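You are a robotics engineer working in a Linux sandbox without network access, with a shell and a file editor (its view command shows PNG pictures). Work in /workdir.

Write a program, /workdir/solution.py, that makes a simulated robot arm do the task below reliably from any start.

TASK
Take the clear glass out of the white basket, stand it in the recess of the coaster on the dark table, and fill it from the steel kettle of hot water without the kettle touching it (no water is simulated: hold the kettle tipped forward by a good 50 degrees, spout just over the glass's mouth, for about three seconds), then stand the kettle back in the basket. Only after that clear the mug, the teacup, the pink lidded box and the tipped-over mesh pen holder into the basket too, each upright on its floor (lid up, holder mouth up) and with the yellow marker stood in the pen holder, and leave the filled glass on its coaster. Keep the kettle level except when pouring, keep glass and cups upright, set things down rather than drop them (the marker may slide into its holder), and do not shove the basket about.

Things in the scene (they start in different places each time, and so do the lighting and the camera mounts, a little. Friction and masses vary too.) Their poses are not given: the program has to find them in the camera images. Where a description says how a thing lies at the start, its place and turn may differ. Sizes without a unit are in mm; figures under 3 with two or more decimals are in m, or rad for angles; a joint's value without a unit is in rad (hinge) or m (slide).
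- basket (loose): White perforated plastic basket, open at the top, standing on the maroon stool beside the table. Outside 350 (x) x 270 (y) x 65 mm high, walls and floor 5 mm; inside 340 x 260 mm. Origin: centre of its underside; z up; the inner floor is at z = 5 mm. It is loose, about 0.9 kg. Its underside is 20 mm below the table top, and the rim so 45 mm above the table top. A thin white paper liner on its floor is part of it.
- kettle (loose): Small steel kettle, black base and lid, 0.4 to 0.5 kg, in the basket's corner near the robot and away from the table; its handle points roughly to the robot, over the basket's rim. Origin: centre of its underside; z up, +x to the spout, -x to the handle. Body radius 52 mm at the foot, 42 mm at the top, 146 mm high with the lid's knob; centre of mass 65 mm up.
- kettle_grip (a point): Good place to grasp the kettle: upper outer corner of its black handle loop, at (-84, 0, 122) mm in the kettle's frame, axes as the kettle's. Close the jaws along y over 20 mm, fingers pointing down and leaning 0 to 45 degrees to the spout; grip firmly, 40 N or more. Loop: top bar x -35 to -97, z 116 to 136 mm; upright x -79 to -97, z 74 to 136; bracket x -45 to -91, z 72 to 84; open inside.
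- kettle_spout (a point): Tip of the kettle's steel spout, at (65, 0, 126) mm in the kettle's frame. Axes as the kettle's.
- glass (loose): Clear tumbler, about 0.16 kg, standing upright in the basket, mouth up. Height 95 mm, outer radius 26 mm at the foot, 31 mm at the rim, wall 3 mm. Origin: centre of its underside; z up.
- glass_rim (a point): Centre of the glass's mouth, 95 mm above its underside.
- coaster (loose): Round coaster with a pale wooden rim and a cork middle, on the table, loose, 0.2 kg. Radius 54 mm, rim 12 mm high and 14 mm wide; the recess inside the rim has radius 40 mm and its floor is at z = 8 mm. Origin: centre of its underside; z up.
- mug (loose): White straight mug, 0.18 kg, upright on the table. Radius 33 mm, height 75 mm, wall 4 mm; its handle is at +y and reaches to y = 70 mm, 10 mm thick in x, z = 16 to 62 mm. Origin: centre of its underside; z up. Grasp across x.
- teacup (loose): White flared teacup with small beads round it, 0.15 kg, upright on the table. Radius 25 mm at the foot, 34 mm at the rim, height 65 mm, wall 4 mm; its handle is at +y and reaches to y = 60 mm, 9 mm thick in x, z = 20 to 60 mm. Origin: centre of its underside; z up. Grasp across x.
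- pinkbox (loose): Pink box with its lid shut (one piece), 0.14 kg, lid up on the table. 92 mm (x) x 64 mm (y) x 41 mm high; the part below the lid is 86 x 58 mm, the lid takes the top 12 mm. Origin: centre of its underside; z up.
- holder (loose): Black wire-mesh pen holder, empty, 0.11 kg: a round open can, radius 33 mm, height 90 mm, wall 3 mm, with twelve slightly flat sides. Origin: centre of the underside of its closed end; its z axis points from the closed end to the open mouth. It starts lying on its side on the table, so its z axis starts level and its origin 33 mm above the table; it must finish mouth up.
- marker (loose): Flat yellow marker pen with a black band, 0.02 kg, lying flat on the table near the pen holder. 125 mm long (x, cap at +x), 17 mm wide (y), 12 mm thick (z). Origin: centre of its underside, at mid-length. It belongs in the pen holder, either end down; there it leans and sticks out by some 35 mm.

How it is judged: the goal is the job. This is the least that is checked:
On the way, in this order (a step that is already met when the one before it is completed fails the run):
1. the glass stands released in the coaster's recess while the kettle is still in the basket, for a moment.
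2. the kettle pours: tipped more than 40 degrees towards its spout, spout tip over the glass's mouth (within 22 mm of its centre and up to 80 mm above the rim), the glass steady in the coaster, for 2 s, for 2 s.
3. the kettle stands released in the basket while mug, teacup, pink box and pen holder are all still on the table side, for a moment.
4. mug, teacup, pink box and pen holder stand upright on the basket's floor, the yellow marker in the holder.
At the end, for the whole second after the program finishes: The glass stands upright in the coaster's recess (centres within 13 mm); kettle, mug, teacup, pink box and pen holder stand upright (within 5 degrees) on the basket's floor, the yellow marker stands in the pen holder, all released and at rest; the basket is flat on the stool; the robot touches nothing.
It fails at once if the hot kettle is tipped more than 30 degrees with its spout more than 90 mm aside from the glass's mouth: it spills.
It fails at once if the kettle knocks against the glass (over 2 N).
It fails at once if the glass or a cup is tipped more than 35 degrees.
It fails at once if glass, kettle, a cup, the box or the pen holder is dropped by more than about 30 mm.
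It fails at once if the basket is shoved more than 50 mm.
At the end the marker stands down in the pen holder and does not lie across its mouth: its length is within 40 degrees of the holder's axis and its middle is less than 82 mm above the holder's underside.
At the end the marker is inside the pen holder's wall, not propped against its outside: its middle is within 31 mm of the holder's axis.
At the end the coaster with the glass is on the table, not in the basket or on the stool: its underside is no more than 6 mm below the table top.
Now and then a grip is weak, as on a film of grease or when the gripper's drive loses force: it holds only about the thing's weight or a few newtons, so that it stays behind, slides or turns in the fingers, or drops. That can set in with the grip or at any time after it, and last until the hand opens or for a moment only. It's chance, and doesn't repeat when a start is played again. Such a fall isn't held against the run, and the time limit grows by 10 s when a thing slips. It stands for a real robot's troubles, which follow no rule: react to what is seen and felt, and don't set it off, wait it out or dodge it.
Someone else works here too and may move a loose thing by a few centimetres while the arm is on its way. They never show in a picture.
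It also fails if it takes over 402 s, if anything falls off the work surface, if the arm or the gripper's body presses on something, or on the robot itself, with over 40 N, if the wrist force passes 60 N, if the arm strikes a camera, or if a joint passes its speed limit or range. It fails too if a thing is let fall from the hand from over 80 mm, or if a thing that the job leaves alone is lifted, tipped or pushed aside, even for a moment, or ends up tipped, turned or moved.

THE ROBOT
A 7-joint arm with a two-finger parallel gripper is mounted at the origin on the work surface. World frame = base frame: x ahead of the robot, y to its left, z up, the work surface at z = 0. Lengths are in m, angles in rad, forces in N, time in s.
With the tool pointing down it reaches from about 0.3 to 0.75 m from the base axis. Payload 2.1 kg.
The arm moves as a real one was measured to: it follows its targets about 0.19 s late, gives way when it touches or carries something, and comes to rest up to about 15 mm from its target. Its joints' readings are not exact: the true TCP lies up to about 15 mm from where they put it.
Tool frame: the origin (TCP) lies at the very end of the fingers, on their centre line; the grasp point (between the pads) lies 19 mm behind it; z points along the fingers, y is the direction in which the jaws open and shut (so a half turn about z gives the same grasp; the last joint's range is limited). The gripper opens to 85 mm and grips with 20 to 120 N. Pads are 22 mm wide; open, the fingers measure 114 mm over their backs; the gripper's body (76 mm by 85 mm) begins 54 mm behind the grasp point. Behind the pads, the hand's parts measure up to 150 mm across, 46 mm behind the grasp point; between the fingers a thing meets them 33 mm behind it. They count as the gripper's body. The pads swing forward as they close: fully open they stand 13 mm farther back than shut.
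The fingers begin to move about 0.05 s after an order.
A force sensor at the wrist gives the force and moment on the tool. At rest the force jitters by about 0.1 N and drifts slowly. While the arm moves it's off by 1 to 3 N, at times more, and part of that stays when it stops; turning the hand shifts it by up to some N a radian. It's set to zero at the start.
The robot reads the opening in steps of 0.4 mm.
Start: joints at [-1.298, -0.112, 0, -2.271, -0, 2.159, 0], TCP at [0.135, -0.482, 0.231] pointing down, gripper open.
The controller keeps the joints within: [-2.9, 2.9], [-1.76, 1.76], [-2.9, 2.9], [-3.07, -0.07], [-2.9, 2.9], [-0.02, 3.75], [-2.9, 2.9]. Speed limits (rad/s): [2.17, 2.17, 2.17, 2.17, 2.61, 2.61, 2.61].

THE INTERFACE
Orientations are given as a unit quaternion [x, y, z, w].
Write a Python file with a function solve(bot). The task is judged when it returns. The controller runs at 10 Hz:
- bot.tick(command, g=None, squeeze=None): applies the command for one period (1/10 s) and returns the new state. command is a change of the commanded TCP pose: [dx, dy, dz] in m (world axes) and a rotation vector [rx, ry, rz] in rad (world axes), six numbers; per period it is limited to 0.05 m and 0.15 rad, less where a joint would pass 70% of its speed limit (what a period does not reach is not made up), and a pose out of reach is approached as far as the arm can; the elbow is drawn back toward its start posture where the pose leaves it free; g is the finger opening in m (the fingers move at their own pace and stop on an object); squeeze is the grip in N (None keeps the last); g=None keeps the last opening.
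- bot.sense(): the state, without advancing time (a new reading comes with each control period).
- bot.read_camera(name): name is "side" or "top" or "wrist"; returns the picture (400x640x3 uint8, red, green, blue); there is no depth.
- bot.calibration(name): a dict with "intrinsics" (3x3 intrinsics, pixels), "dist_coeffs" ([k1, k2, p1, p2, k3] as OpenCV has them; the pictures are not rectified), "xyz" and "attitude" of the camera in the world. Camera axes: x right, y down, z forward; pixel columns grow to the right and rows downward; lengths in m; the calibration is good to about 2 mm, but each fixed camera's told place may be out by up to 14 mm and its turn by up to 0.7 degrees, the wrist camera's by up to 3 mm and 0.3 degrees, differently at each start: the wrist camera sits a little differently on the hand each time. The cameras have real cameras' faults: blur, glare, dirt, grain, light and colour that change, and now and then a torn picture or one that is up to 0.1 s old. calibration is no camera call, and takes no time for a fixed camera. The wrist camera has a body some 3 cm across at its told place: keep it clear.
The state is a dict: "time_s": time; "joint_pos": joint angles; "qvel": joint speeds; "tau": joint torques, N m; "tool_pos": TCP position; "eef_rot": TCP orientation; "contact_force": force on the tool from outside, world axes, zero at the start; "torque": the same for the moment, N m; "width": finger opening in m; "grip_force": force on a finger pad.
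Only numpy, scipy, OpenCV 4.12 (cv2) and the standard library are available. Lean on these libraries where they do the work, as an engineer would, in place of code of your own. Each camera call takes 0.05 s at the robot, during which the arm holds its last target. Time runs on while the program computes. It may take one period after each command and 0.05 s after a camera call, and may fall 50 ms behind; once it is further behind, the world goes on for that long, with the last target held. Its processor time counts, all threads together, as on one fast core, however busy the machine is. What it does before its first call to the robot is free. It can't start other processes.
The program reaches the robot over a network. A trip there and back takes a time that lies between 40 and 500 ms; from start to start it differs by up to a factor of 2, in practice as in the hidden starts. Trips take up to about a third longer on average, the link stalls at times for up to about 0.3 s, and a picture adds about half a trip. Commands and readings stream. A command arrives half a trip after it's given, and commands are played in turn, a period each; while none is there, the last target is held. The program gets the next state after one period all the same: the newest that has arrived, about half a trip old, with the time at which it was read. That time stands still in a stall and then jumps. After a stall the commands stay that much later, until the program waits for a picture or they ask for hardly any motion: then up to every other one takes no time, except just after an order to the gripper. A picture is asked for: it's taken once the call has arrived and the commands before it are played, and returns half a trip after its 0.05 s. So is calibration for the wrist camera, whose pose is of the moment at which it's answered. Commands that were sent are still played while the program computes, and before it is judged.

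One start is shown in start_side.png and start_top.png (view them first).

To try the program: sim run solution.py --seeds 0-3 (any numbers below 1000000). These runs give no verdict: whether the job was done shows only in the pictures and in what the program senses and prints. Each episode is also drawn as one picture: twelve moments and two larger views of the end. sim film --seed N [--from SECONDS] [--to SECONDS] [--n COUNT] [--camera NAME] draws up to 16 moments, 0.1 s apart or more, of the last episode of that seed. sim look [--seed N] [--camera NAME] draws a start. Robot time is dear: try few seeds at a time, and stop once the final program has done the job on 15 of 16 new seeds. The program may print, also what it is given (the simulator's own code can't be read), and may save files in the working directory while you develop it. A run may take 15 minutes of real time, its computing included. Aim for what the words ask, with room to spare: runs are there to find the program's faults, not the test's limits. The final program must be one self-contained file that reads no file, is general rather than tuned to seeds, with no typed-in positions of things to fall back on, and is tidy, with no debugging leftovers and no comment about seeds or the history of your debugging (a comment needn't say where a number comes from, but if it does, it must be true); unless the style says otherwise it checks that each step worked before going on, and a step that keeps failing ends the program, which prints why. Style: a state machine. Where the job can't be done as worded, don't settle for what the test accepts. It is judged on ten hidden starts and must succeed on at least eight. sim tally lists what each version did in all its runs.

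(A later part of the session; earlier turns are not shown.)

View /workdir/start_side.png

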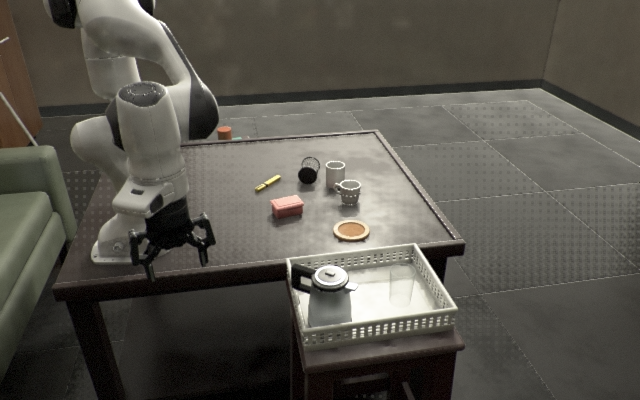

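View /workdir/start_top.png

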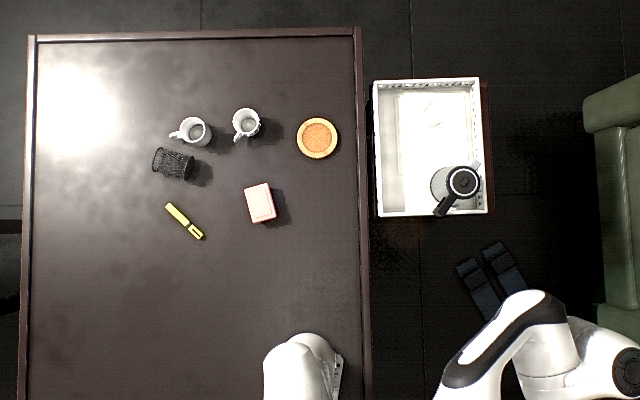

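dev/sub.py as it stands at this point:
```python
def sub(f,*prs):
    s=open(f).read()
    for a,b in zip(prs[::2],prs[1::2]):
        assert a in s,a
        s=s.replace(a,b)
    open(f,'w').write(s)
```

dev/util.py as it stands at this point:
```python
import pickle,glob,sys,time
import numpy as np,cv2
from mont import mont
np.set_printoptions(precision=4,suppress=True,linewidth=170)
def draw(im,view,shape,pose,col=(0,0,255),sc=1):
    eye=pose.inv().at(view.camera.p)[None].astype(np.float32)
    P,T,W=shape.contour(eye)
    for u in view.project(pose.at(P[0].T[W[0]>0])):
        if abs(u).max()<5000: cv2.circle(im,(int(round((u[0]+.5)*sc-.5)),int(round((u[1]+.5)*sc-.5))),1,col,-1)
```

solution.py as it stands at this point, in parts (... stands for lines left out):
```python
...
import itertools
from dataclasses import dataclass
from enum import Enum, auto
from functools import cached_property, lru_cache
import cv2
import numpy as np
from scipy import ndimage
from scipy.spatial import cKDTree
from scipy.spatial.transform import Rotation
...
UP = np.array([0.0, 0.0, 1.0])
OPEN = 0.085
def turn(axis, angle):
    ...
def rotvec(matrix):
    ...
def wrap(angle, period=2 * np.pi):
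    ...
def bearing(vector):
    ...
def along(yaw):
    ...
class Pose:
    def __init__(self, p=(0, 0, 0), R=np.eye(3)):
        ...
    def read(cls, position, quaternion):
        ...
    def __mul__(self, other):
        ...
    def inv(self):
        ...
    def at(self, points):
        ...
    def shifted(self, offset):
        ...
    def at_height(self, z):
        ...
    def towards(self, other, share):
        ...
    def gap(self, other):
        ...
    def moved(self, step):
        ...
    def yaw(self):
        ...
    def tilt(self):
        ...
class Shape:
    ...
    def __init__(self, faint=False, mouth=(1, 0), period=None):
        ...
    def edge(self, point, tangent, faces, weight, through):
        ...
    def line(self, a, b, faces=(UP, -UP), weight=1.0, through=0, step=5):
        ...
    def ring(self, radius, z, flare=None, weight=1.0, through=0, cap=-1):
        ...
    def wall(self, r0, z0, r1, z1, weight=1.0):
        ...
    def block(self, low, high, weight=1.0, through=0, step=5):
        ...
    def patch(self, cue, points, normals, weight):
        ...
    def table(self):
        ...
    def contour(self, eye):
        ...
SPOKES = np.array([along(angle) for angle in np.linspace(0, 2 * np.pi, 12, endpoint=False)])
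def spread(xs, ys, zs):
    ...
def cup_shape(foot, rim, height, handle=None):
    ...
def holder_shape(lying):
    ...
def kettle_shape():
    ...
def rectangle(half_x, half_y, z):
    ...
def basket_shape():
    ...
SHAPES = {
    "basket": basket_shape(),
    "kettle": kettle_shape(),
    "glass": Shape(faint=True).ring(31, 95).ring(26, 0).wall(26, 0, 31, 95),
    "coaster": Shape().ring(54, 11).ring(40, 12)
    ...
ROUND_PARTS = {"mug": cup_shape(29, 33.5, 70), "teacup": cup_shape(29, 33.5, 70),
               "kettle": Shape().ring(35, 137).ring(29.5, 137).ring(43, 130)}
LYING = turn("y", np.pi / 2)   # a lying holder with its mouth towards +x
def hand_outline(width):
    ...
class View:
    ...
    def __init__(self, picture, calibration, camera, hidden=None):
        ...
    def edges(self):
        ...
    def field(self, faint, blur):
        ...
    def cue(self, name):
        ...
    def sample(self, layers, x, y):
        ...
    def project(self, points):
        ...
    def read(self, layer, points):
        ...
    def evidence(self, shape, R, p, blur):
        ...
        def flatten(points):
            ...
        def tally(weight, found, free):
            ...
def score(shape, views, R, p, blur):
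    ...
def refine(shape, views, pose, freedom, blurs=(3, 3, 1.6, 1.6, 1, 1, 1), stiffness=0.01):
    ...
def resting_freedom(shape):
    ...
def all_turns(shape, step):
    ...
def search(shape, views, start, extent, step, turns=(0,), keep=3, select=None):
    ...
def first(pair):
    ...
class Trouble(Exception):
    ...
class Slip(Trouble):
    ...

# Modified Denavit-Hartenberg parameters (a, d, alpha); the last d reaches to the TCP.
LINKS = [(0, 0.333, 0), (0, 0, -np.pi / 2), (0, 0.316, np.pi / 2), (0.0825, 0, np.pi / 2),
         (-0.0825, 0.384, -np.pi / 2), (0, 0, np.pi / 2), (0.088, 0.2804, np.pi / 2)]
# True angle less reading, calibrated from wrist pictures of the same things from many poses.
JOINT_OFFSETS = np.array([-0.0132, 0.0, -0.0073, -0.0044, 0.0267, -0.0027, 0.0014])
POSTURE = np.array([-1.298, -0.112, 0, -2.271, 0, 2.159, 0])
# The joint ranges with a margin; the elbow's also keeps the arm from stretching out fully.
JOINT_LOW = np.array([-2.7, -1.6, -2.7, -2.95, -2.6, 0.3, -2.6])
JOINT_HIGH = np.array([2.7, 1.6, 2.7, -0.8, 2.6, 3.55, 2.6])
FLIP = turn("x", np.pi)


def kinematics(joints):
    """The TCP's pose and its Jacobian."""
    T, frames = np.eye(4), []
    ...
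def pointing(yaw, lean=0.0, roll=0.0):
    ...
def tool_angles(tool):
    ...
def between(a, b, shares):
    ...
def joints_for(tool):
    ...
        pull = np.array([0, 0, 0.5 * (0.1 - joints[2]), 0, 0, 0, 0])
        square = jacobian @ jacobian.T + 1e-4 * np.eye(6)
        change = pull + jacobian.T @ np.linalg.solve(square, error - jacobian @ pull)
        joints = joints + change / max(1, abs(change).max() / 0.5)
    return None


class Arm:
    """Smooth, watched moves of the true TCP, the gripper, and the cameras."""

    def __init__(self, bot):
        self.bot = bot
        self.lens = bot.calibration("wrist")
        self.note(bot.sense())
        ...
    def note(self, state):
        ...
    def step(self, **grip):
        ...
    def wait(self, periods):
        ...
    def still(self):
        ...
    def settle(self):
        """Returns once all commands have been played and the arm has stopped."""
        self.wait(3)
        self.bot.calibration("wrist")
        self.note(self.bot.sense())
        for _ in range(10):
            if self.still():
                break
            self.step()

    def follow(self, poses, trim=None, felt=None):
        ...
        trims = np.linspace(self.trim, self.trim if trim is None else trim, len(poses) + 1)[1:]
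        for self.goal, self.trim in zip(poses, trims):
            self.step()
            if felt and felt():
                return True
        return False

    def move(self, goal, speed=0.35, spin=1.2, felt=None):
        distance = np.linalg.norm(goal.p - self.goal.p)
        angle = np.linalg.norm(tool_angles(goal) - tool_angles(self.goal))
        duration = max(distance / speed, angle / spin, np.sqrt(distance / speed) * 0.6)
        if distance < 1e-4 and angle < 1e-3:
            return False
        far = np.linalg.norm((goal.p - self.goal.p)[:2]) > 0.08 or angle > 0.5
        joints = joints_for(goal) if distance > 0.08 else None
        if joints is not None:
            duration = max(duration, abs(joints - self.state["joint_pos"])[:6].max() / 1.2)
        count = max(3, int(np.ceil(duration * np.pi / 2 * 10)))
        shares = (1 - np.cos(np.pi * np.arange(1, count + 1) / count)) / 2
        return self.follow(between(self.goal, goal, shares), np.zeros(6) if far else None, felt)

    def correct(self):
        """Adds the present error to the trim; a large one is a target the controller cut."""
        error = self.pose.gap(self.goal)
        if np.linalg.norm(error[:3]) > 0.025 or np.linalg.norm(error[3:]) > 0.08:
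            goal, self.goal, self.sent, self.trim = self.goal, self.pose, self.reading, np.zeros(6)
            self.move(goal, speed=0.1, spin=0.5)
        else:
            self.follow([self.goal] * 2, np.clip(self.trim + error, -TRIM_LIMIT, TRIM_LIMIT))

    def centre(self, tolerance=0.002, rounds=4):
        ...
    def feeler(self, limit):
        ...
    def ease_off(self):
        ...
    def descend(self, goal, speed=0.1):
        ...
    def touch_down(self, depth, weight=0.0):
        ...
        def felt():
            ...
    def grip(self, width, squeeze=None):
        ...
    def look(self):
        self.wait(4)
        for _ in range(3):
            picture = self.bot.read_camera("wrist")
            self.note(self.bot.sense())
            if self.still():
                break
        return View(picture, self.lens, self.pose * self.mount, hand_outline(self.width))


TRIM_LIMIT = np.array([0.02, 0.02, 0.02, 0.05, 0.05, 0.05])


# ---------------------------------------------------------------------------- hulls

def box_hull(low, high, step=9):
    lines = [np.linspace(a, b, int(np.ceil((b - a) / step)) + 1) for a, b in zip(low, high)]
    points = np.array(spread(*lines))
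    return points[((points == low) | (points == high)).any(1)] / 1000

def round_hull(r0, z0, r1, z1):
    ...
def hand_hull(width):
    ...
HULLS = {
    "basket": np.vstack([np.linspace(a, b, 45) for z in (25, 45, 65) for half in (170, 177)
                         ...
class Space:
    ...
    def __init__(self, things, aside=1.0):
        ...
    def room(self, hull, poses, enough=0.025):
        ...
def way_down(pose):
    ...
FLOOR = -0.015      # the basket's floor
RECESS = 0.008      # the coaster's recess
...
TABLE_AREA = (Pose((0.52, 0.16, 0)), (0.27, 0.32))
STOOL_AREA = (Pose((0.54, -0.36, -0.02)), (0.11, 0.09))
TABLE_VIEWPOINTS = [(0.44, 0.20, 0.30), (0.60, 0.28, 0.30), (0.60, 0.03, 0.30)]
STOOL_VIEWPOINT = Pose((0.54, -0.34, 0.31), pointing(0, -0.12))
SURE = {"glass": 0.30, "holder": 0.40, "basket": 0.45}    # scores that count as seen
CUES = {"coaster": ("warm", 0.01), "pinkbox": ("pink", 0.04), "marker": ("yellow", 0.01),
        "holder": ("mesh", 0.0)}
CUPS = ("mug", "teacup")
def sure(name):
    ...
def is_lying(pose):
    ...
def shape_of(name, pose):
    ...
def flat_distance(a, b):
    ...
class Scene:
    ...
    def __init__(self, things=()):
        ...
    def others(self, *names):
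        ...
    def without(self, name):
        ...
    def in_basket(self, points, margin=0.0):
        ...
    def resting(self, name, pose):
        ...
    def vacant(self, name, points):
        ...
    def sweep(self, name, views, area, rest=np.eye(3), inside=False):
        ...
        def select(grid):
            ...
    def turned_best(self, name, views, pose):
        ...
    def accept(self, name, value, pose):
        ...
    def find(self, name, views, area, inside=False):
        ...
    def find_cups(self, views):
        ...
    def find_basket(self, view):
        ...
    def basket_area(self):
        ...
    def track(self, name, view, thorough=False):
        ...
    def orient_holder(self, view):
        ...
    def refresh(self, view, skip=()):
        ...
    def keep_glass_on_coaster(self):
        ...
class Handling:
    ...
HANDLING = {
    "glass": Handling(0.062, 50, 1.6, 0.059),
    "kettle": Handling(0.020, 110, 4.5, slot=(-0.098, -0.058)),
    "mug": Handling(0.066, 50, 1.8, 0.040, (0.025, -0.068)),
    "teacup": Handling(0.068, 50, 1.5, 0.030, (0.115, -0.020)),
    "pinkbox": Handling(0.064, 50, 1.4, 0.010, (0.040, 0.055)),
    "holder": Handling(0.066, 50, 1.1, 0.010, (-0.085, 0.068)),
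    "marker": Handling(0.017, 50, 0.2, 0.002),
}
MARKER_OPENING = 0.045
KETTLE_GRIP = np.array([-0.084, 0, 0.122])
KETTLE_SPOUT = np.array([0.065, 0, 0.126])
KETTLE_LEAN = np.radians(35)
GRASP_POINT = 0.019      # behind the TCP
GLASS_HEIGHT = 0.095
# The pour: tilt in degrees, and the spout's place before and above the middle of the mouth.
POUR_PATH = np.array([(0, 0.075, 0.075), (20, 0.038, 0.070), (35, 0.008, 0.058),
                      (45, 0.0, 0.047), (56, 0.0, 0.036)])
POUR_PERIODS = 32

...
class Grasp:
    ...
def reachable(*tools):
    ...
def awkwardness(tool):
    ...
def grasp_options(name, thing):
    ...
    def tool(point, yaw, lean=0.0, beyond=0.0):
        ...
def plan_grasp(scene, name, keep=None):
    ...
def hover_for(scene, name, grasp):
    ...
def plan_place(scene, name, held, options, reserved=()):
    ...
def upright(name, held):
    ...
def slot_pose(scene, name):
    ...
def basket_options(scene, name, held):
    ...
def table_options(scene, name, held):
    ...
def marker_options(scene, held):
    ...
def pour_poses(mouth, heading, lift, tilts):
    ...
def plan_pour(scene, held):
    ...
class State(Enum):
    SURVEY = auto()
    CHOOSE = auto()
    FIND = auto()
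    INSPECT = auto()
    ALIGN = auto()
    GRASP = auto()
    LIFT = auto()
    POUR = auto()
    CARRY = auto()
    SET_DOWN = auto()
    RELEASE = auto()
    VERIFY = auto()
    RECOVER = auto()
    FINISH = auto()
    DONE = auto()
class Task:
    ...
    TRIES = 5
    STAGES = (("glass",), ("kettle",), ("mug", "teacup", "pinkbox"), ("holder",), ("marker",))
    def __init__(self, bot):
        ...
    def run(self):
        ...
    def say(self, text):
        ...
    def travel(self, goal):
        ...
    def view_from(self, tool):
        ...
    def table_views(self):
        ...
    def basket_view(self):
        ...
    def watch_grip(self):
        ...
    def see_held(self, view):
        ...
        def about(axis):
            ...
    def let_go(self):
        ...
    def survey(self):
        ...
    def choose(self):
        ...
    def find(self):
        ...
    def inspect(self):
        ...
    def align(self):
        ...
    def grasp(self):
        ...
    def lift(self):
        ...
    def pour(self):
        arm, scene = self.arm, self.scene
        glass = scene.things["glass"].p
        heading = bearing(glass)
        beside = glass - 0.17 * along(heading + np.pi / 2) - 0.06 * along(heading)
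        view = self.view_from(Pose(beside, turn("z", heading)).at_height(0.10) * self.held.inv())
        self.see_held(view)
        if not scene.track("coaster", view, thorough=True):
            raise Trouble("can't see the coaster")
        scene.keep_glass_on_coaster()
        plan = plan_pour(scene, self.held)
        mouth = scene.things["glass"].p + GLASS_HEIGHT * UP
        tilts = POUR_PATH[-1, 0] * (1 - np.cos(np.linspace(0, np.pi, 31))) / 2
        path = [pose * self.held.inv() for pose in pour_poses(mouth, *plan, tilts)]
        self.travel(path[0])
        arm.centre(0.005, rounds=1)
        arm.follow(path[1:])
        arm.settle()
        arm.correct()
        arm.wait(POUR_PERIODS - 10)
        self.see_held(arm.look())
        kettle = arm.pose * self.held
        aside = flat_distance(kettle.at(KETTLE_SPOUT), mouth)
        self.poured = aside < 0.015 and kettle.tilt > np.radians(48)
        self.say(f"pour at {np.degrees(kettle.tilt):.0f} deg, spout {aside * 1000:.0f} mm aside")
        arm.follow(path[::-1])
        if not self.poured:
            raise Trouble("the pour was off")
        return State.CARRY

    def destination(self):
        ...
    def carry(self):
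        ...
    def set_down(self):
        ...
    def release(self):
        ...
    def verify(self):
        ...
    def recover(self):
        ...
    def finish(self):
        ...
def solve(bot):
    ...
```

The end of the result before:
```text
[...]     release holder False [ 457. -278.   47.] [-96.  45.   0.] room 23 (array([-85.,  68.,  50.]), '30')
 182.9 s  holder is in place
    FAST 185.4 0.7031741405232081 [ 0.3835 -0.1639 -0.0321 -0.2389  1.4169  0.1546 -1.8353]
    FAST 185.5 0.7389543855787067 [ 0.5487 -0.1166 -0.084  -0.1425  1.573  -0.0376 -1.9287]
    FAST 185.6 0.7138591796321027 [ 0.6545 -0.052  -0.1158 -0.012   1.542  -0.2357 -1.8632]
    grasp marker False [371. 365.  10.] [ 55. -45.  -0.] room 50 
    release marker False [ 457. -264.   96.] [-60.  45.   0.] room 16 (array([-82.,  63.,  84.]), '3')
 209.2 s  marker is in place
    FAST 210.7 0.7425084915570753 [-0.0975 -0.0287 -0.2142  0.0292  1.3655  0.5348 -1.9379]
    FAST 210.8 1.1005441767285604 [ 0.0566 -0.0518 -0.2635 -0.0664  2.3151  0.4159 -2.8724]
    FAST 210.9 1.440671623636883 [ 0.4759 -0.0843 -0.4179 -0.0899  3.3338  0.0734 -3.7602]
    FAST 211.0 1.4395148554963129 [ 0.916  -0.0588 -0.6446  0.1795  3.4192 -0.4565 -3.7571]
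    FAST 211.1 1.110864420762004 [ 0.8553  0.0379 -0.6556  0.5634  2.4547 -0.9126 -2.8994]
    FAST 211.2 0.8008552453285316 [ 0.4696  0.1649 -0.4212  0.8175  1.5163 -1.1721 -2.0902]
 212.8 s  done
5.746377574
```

```bash
cd /workdir/dev; python3 - <<'E'
from sub import sub
s=open('robot.py').read()
a=s.index("    def move(self");b=s.index("    def correct")
s=s[:a]+'''    def move(self, goal, speed=0.35, spin=1.2, felt=None):
        """A straight move that slows down wherever a joint would have to be fast."""
        distance = np.linalg.norm(goal.p - self.goal.p)
        angle = np.linalg.norm(tool_angles(goal) - tool_angles(self.goal))
        if distance < 1e-4 and angle < 1e-3:
            return False
        knots = np.linspace(0, 1, 3 + int(distance / 0.03 + angle / 0.15))
        times = joint_times(self.state["joint_pos"], between(self.goal, goal, knots))
        times = np.maximum(times, max(distance / speed, angle / spin) * knots[1])
        clock = np.r_[0, np.cumsum(times)]
        count = max(3, int(np.ceil(5 * np.pi * max(clock[-1], 0.6 * np.sqrt(clock[-1])))))
        shares = np.interp(clock[-1] * ease(count)[1:], clock, knots)
        far = flat_distance(goal.p, self.goal.p) > 0.08 or angle > 0.5
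        return self.follow(between(self.goal, goal, shares), np.zeros(6) if far else None, felt)

'''+s[b:]
open('robot.py','w').write(s)
sub('robot.py','class Arm:','''def joint_times(joints, poses):
    """The least time, at JOINT_SPEEDS, for each step of a path that starts near these joints."""
    times = []
    for a, b in zip(poses, poses[1:]):
        jacobian = kinematics(joints)[1]
        change = jacobian.T @ np.linalg.solve(jacobian @ jacobian.T + 1e-5 * np.eye(6), a.gap(b))
        joints = joints + change
        times.append(abs(change / JOINT_SPEEDS).max())
    return times


def ease(count):
    """count + 1 shares from 0 to 1 that start and end gently."""
    return (1 - np.cos(np.linspace(0, np.pi, count + 1))) / 2


class Arm:''','2.6, 3.55, 2.6])','2.6, 2.95, 2.6])\nJOINT_SPEEDS = 0.55 * np.array([2.17] * 4 + [2.61] * 3)\nTRIM_LIMIT = np.array([0.02, 0.02, 0.02, 0.05, 0.05, 0.05])',
'''TRIM_LIMIT = np.array([0.02, 0.02, 0.02, 0.05, 0.05, 0.05])


# ---''','# ---',
"# The joint ranges with a margin; the elbow's also keeps the arm from stretching out fully.","# The joint ranges with a margin; the upper limits of 4 and 6 keep away from singular poses.",
'''        """Adds the present error to the trim; a large one is a target the controller cut."""
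        error = self.pose.gap(self.goal)
        if np.linalg.norm(error[:3]) > 0.025 or np.linalg.norm(error[3:]) > 0.08:
''','''        """Adds the present error to the trim, or makes up for a target the controller cut."""
        error = self.pose.gap(self.goal)
        if self.astray():
''','    def correct(self):','''    def astray(self):
        error = self.pose.gap(self.goal)
        return np.linalg.norm(error[:3]) > 0.025 or np.linalg.norm(error[3:]) > 0.08

    def correct(self):''',
'''            if self.still():
                break
        return View''','''            if self.still() and not self.astray():
                break
            if self.still():
                self.correct()
                self.wait(4)
        return View''')
sub('task.py','np.radians(35)\n','np.radians(20)\n','(1 - np.cos(np.linspace(0, np.pi, 31))) / 2','ease(30)')
E
cat > hook.py <<'E'


# ======== dev logging
import pickle as _pk, time as _tm
_L=dict(views=[],ticks=[],fits=[],ev=[]); _T=[None]
def _now(): return _T[0].arm.state['time_s']
_vi=View.__init__
def _v(self,picture,cal,camera,hidden=None):
    _vi(self,picture,cal,camera,hidden); self.idx=len(_L['views']); a=_T[0].arm
    _L['views'].append(dict(im=picture,cal=cal,cam=(camera.p,camera.R),hidden=hidden,s=a.state,name=_T[0].name,st=_L['ev'][-1][1],things={k:(v.p,v.R) for k,v in _T[0].scene.things.items()},held=_T[0].held and (_T[0].held.p,_T[0].held.R)))
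View.__init__=_v
_ac=Scene.accept
def _a(self,n,v,p):
    _L['fits'].append((len(_L['views'])-1,n,v,p.p,p.R,False)); return _ac(self,n,v,p)
Scene.accept=_a
_sh=Task.see_held
def _s(self,view):
    r=_sh(self,view); p=self.arm.pose*self.held
    _L['fits'].append((view.idx,self.name,score(SHAPES[self.name],[view],p.R[None],p.p[None],1.6)[0],p.p,p.R,r or 'none')); return r
Task.see_held=_s
_st=Arm.step
def _t(self,**k):
    try: _st(self,**k)
    finally: _L['ticks'].append(dict(self.state,goal=self.goal.p,err=self.pose.gap(self.goal),p=self.pose.p,trim=self.trim,k=k,st=_L['ev'][-1][1]))
Arm.step=_t
for _x in State:
    if hasattr(Task,_x.name.lower()):
        def _w(f,x=_x):
            def g(self):
                _L['ev'].append((_now(),x.name,self.name,_tm.process_time())); return f(self)
            return g
        setattr(Task,_x.name.lower(),_w(getattr(Task,_x.name.lower())))
def solve(bot):
    key='%d'%int(bot.calibration('top')['xyz'][0]*1e6)
    print('log',key)
    _T[0]=Task(bot)
    try: _T[0].run()
    except Exception:
        import traceback; print(traceback.format_exc())
    finally: _pk.dump(_L,open('data/r%s.pkl'%key,'wb'))
E
cat > build.sh <<'E'
cd /workdir/dev; [ -f vision.py ] && cat vision.py robot.py task.py > ../solution.py; cat ../solution.py hook.py > logged.py
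E
cat > show.py <<'E'
from util import *
sys.path.insert(0,'..')
from solution import *
L=pickle.load(open('../data/r%s.pkl'%sys.argv[1],'rb'))
a,b=(int(x) for x in sys.argv[2:4]) if len(sys.argv)>3 else (0,99)
out=[]
for i,v in enumerate(L['views']):
    if not a<=i<b: continue
    V=View(v['im'],v['cal'],Pose(*v['cam']),v['hidden']);im=V.image[...,::-1].copy();txt=[]
    for j,n,sc,p,R,h in L['fits']:
        if j==i:
            P=Pose(p,R);draw(im,V,SHAPES[n] if h else shape_of(n,P),P,(255,0,255) if h else (0,0,255) if sc>sure(n) else (255,128,0))
            old=v['things'].get(n)
            txt.append('%s%s %.2f%s'%('H:' if h else '',n,sc,(' none' if h=='none' else ' %.0fmm %.0fd'%(h[0]*1000,np.degrees(h[1]))) if h else ' d%.0f'%(1000*np.linalg.norm((old[0]-p)[:2])) if old else ''))
    t='%d %.1f %s %s'%(i,v['s']['time_s'],v['name'],v['st']);print(t,' | '.join(txt))
    cv2.putText(im,t,(5,390),0,.7,(0,255,0),2);out.append(im)
mont(out,4 if len(out)>9 else 3,'a.png',.75 if len(out)>9 else 1)
print('cpu',L['ev'][-1][3]-L['ev'][0][3])
E
sh build.sh; OMP_NUM_THREADS=1 python3 mock.py 0 8 | grep -v -E "grasp|release|in place"
```

```text
../data/sc_e316338.pkl
  35.1 s  kettle, ALIGN: the kettle is out of reach
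  36.8 s  kettle, ALIGN: the kettle is out of reach
  37.5 s  kettle, ALIGN: the kettle is out of reach
  38.2 s  kettle, ALIGN: the kettle is out of reach
  38.9 s  kettle, ALIGN: the kettle is out of reach
  38.9 s  giving up on the kettle after 5 tries: the kettle is out of reach
0.795685794
../data/sc_e343739.pkl
../data/sc_f319035.pkl
  35.7 s  kettle, ALIGN: the kettle is out of reach
  37.4 s  kettle, ALIGN: the kettle is out of reach
  38.1 s  kettle, ALIGN: the kettle is out of reach
  38.8 s  kettle, ALIGN: the kettle is out of reach
  39.5 s  kettle, ALIGN: the kettle is out of reach
  39.5 s  giving up on the kettle after 5 tries: the kettle is out of reach
0.810007782
../data/sc_f323091.pkl
  35.6 s  kettle, ALIGN: the kettle is out of reach
  37.3 s  kettle, ALIGN: the kettle is out of reach
  38.0 s  kettle, ALIGN: the kettle is out of reach
  38.7 s  kettle, ALIGN: the kettle is out of reach
  39.4 s  kettle, ALIGN: the kettle is out of reach
  39.4 s  giving up on the kettle after 5 tries: the kettle is out of reach
0.8205644780000001
../data/sc_f330445.pkl
  35.2 s  kettle, ALIGN: the kettle is out of reach
  36.9 s  kettle, ALIGN: the kettle is out of reach
  37.6 s  kettle, ALIGN: the kettle is out of reach
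  38.3 s  kettle, ALIGN: the kettle is out of reach
  39.0 s  kettle, ALIGN: the kettle is out of reach
  39.0 s  giving up on the kettle after 5 tries: the kettle is out of reach
0.773441992
../data/sc_f334781.pkl
  35.2 s  kettle, ALIGN: the kettle is out of reach
  36.9 s  kettle, ALIGN: the kettle is out of reach
  37.6 s  kettle, ALIGN: the kettle is out of reach
  38.3 s  kettle, ALIGN: the kettle is out of reach
  39.0 s  kettle, ALIGN: the kettle is out of reach
  39.0 s  giving up on the kettle after 5 tries: the kettle is out of reach
0.7904274839999998
../data/sc_f335923.pkl
  35.3 s  kettle, ALIGN: the kettle is out of reach
  37.0 s  kettle, ALIGN: the kettle is out of reach
  37.7 s  kettle, ALIGN: the kettle is out of reach
  38.4 s  kettle, ALIGN: the kettle is out of reach
  39.1 s  kettle, ALIGN: the kettle is out of reach
  39.1 s  giving up on the kettle after 5 tries: the kettle is out of reach
0.7384071990000001
../data/sc_f346880.pkl
  35.5 s  kettle, ALIGN: the kettle is out of reach
  37.2 s  kettle, ALIGN: the kettle is out of reach
  37.9 s  kettle, ALIGN: the kettle is out of reach
  38.6 s  kettle, ALIGN: the kettle is out of reach
  39.3 s  kettle, ALIGN: the kettle is out of reach
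  39.3 s  giving up on the kettle after 5 tries: the kettle is out of reach
0.7652224580000002
```

```bash
cd /workdir/dev; cat > t5.py <<'E'
from util import *
sys.path.insert(0,'..')
import solution as S
from solution import *
S.JOINT_HIGH[5]=3.7
for r in(.46,.5,.55):
  for lean in(0,5,10,15,20,35):
    print(r,lean,[joints_for(Pose(r*along(-.7),pointing(-.7+o,np.radians(lean))).at_height(.09)) for o in(0,-.3)])
E
python3 t5.py
```

```text
0.46 0 [array([-0.7647,  0.0316,  0.0643, -2.5296, -0.0037,  2.5611,  0.0027]), array([-0.7647,  0.0316,  0.0643, -2.5296, -0.0037,  2.5611,  0.3027])]
0.46 5 [array([-0.7636, -0.0059,  0.0637, -2.6107,  0.0008,  2.6921, -0.0006]), array([-0.7554, -0.0042,  0.0613, -2.6067, -0.059 ,  2.6851,  0.3577])]
0.46 10 [array([-0.7618, -0.0332,  0.0629, -2.6876,  0.0061,  2.8289, -0.0044]), array([-0.756 , -0.0303,  0.0596, -2.678 , -0.1549,  2.8107,  0.4462])]
0.46 15 [array([-0.7582, -0.0482,  0.0609, -2.7592,  0.0127,  2.9729, -0.0092]), array([-0.7949, -0.0448,  0.0764, -2.7378, -0.3385,  2.9335,  0.6049])]
0.46 20 [array([-0.7468, -0.0482,  0.0526, -2.8245,  0.0242,  3.1254, -0.0179]), array([-0.9644, -0.0437,  0.1858, -2.7648, -0.7103,  3.0379,  0.9186])]
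0.46 35 [None, array([-2.3094, -0.6398,  1.5625, -2.8625, -0.8587,  3.66  ,  1.365 ])]
0.5 0 [array([-0.7658,  0.1292,  0.0649, -2.3953, -0.0144,  2.5242,  0.0103]), array([-0.7658,  0.1292,  0.0649, -2.3953, -0.0144,  2.5242,  0.3103])]
0.5 5 [array([-0.7649,  0.0914,  0.0636, -2.4794, -0.0121,  2.6579,  0.0087]), array([-0.7545,  0.0932,  0.0594, -2.4751, -0.0671,  2.6505,  0.3623])]
0.5 10 [array([-0.7642,  0.0634,  0.0626, -2.5585, -0.0107,  2.7963,  0.0077]), array([-0.7463,  0.0663,  0.0502, -2.5487, -0.1558,  2.7776,  0.4447])]
0.5 15 [array([-0.7635,  0.0467,  0.0615, -2.6321, -0.0112,  2.9405,  0.0082]), array([-0.7481,  0.0503,  0.0355, -2.6114, -0.321 ,  2.9014,  0.5899])]
0.5 20 [array([-0.762 ,  0.0435,  0.0579, -2.699 , -0.0192,  3.0914,  0.0145]), array([-0.7988,  0.0485,  0.0384, -2.6455, -0.6544,  3.0058,  0.875 ])]
0.5 35 [array([-0.7553,  0.1356,  0.0618, -2.8469,  0.0256,  3.5928, -0.0232]), array([-0.945 ,  0.077 ,  0.1616, -2.5387, -2.0735,  2.9891,  2.2493])]
0.55 0 [array([-0.7641,  0.2496,  0.064 , -2.2183, -0.0253,  2.4673,  0.0177]), array([-0.7641,  0.2496,  0.064 , -2.2183, -0.0253,  2.4673,  0.3177])]
0.55 5 [array([-0.7647,  0.21  ,  0.0633, -2.3074, -0.0252,  2.6041,  0.0178]), array([-0.7526,  0.2117,  0.0579, -2.303 , -0.0738,  2.5965,  0.365 ])]
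0.55 10 [array([-0.7632,  0.1797,  0.0607, -2.3907, -0.026 ,  2.7445,  0.0187]), array([-0.7395,  0.1827,  0.0455, -2.3808, -0.1499,  2.7259,  0.4368])]
0.55 15 [array([-0.7604,  0.1601,  0.0563, -2.4675, -0.0297,  2.8891,  0.0218]), array([-0.7206,  0.1637,  0.0173, -2.4488, -0.2787,  2.8529,  0.554 ])]
0.55 20 [array([-0.7529,  0.1526,  0.0461, -2.5372, -0.0396,  3.0386,  0.0301]), array([-0.6784,  0.1562, -0.053 , -2.4981, -0.509 ,  2.97  ,  0.7592])]
0.55 35 [array([-0.6829,  0.2163, -0.0201, -2.6936, -0.013 ,  3.5203,  0.0124]), array([-0.4876,  0.1944, -0.3026, -2.3903, -1.9562,  3.0607,  2.167 ])]
```

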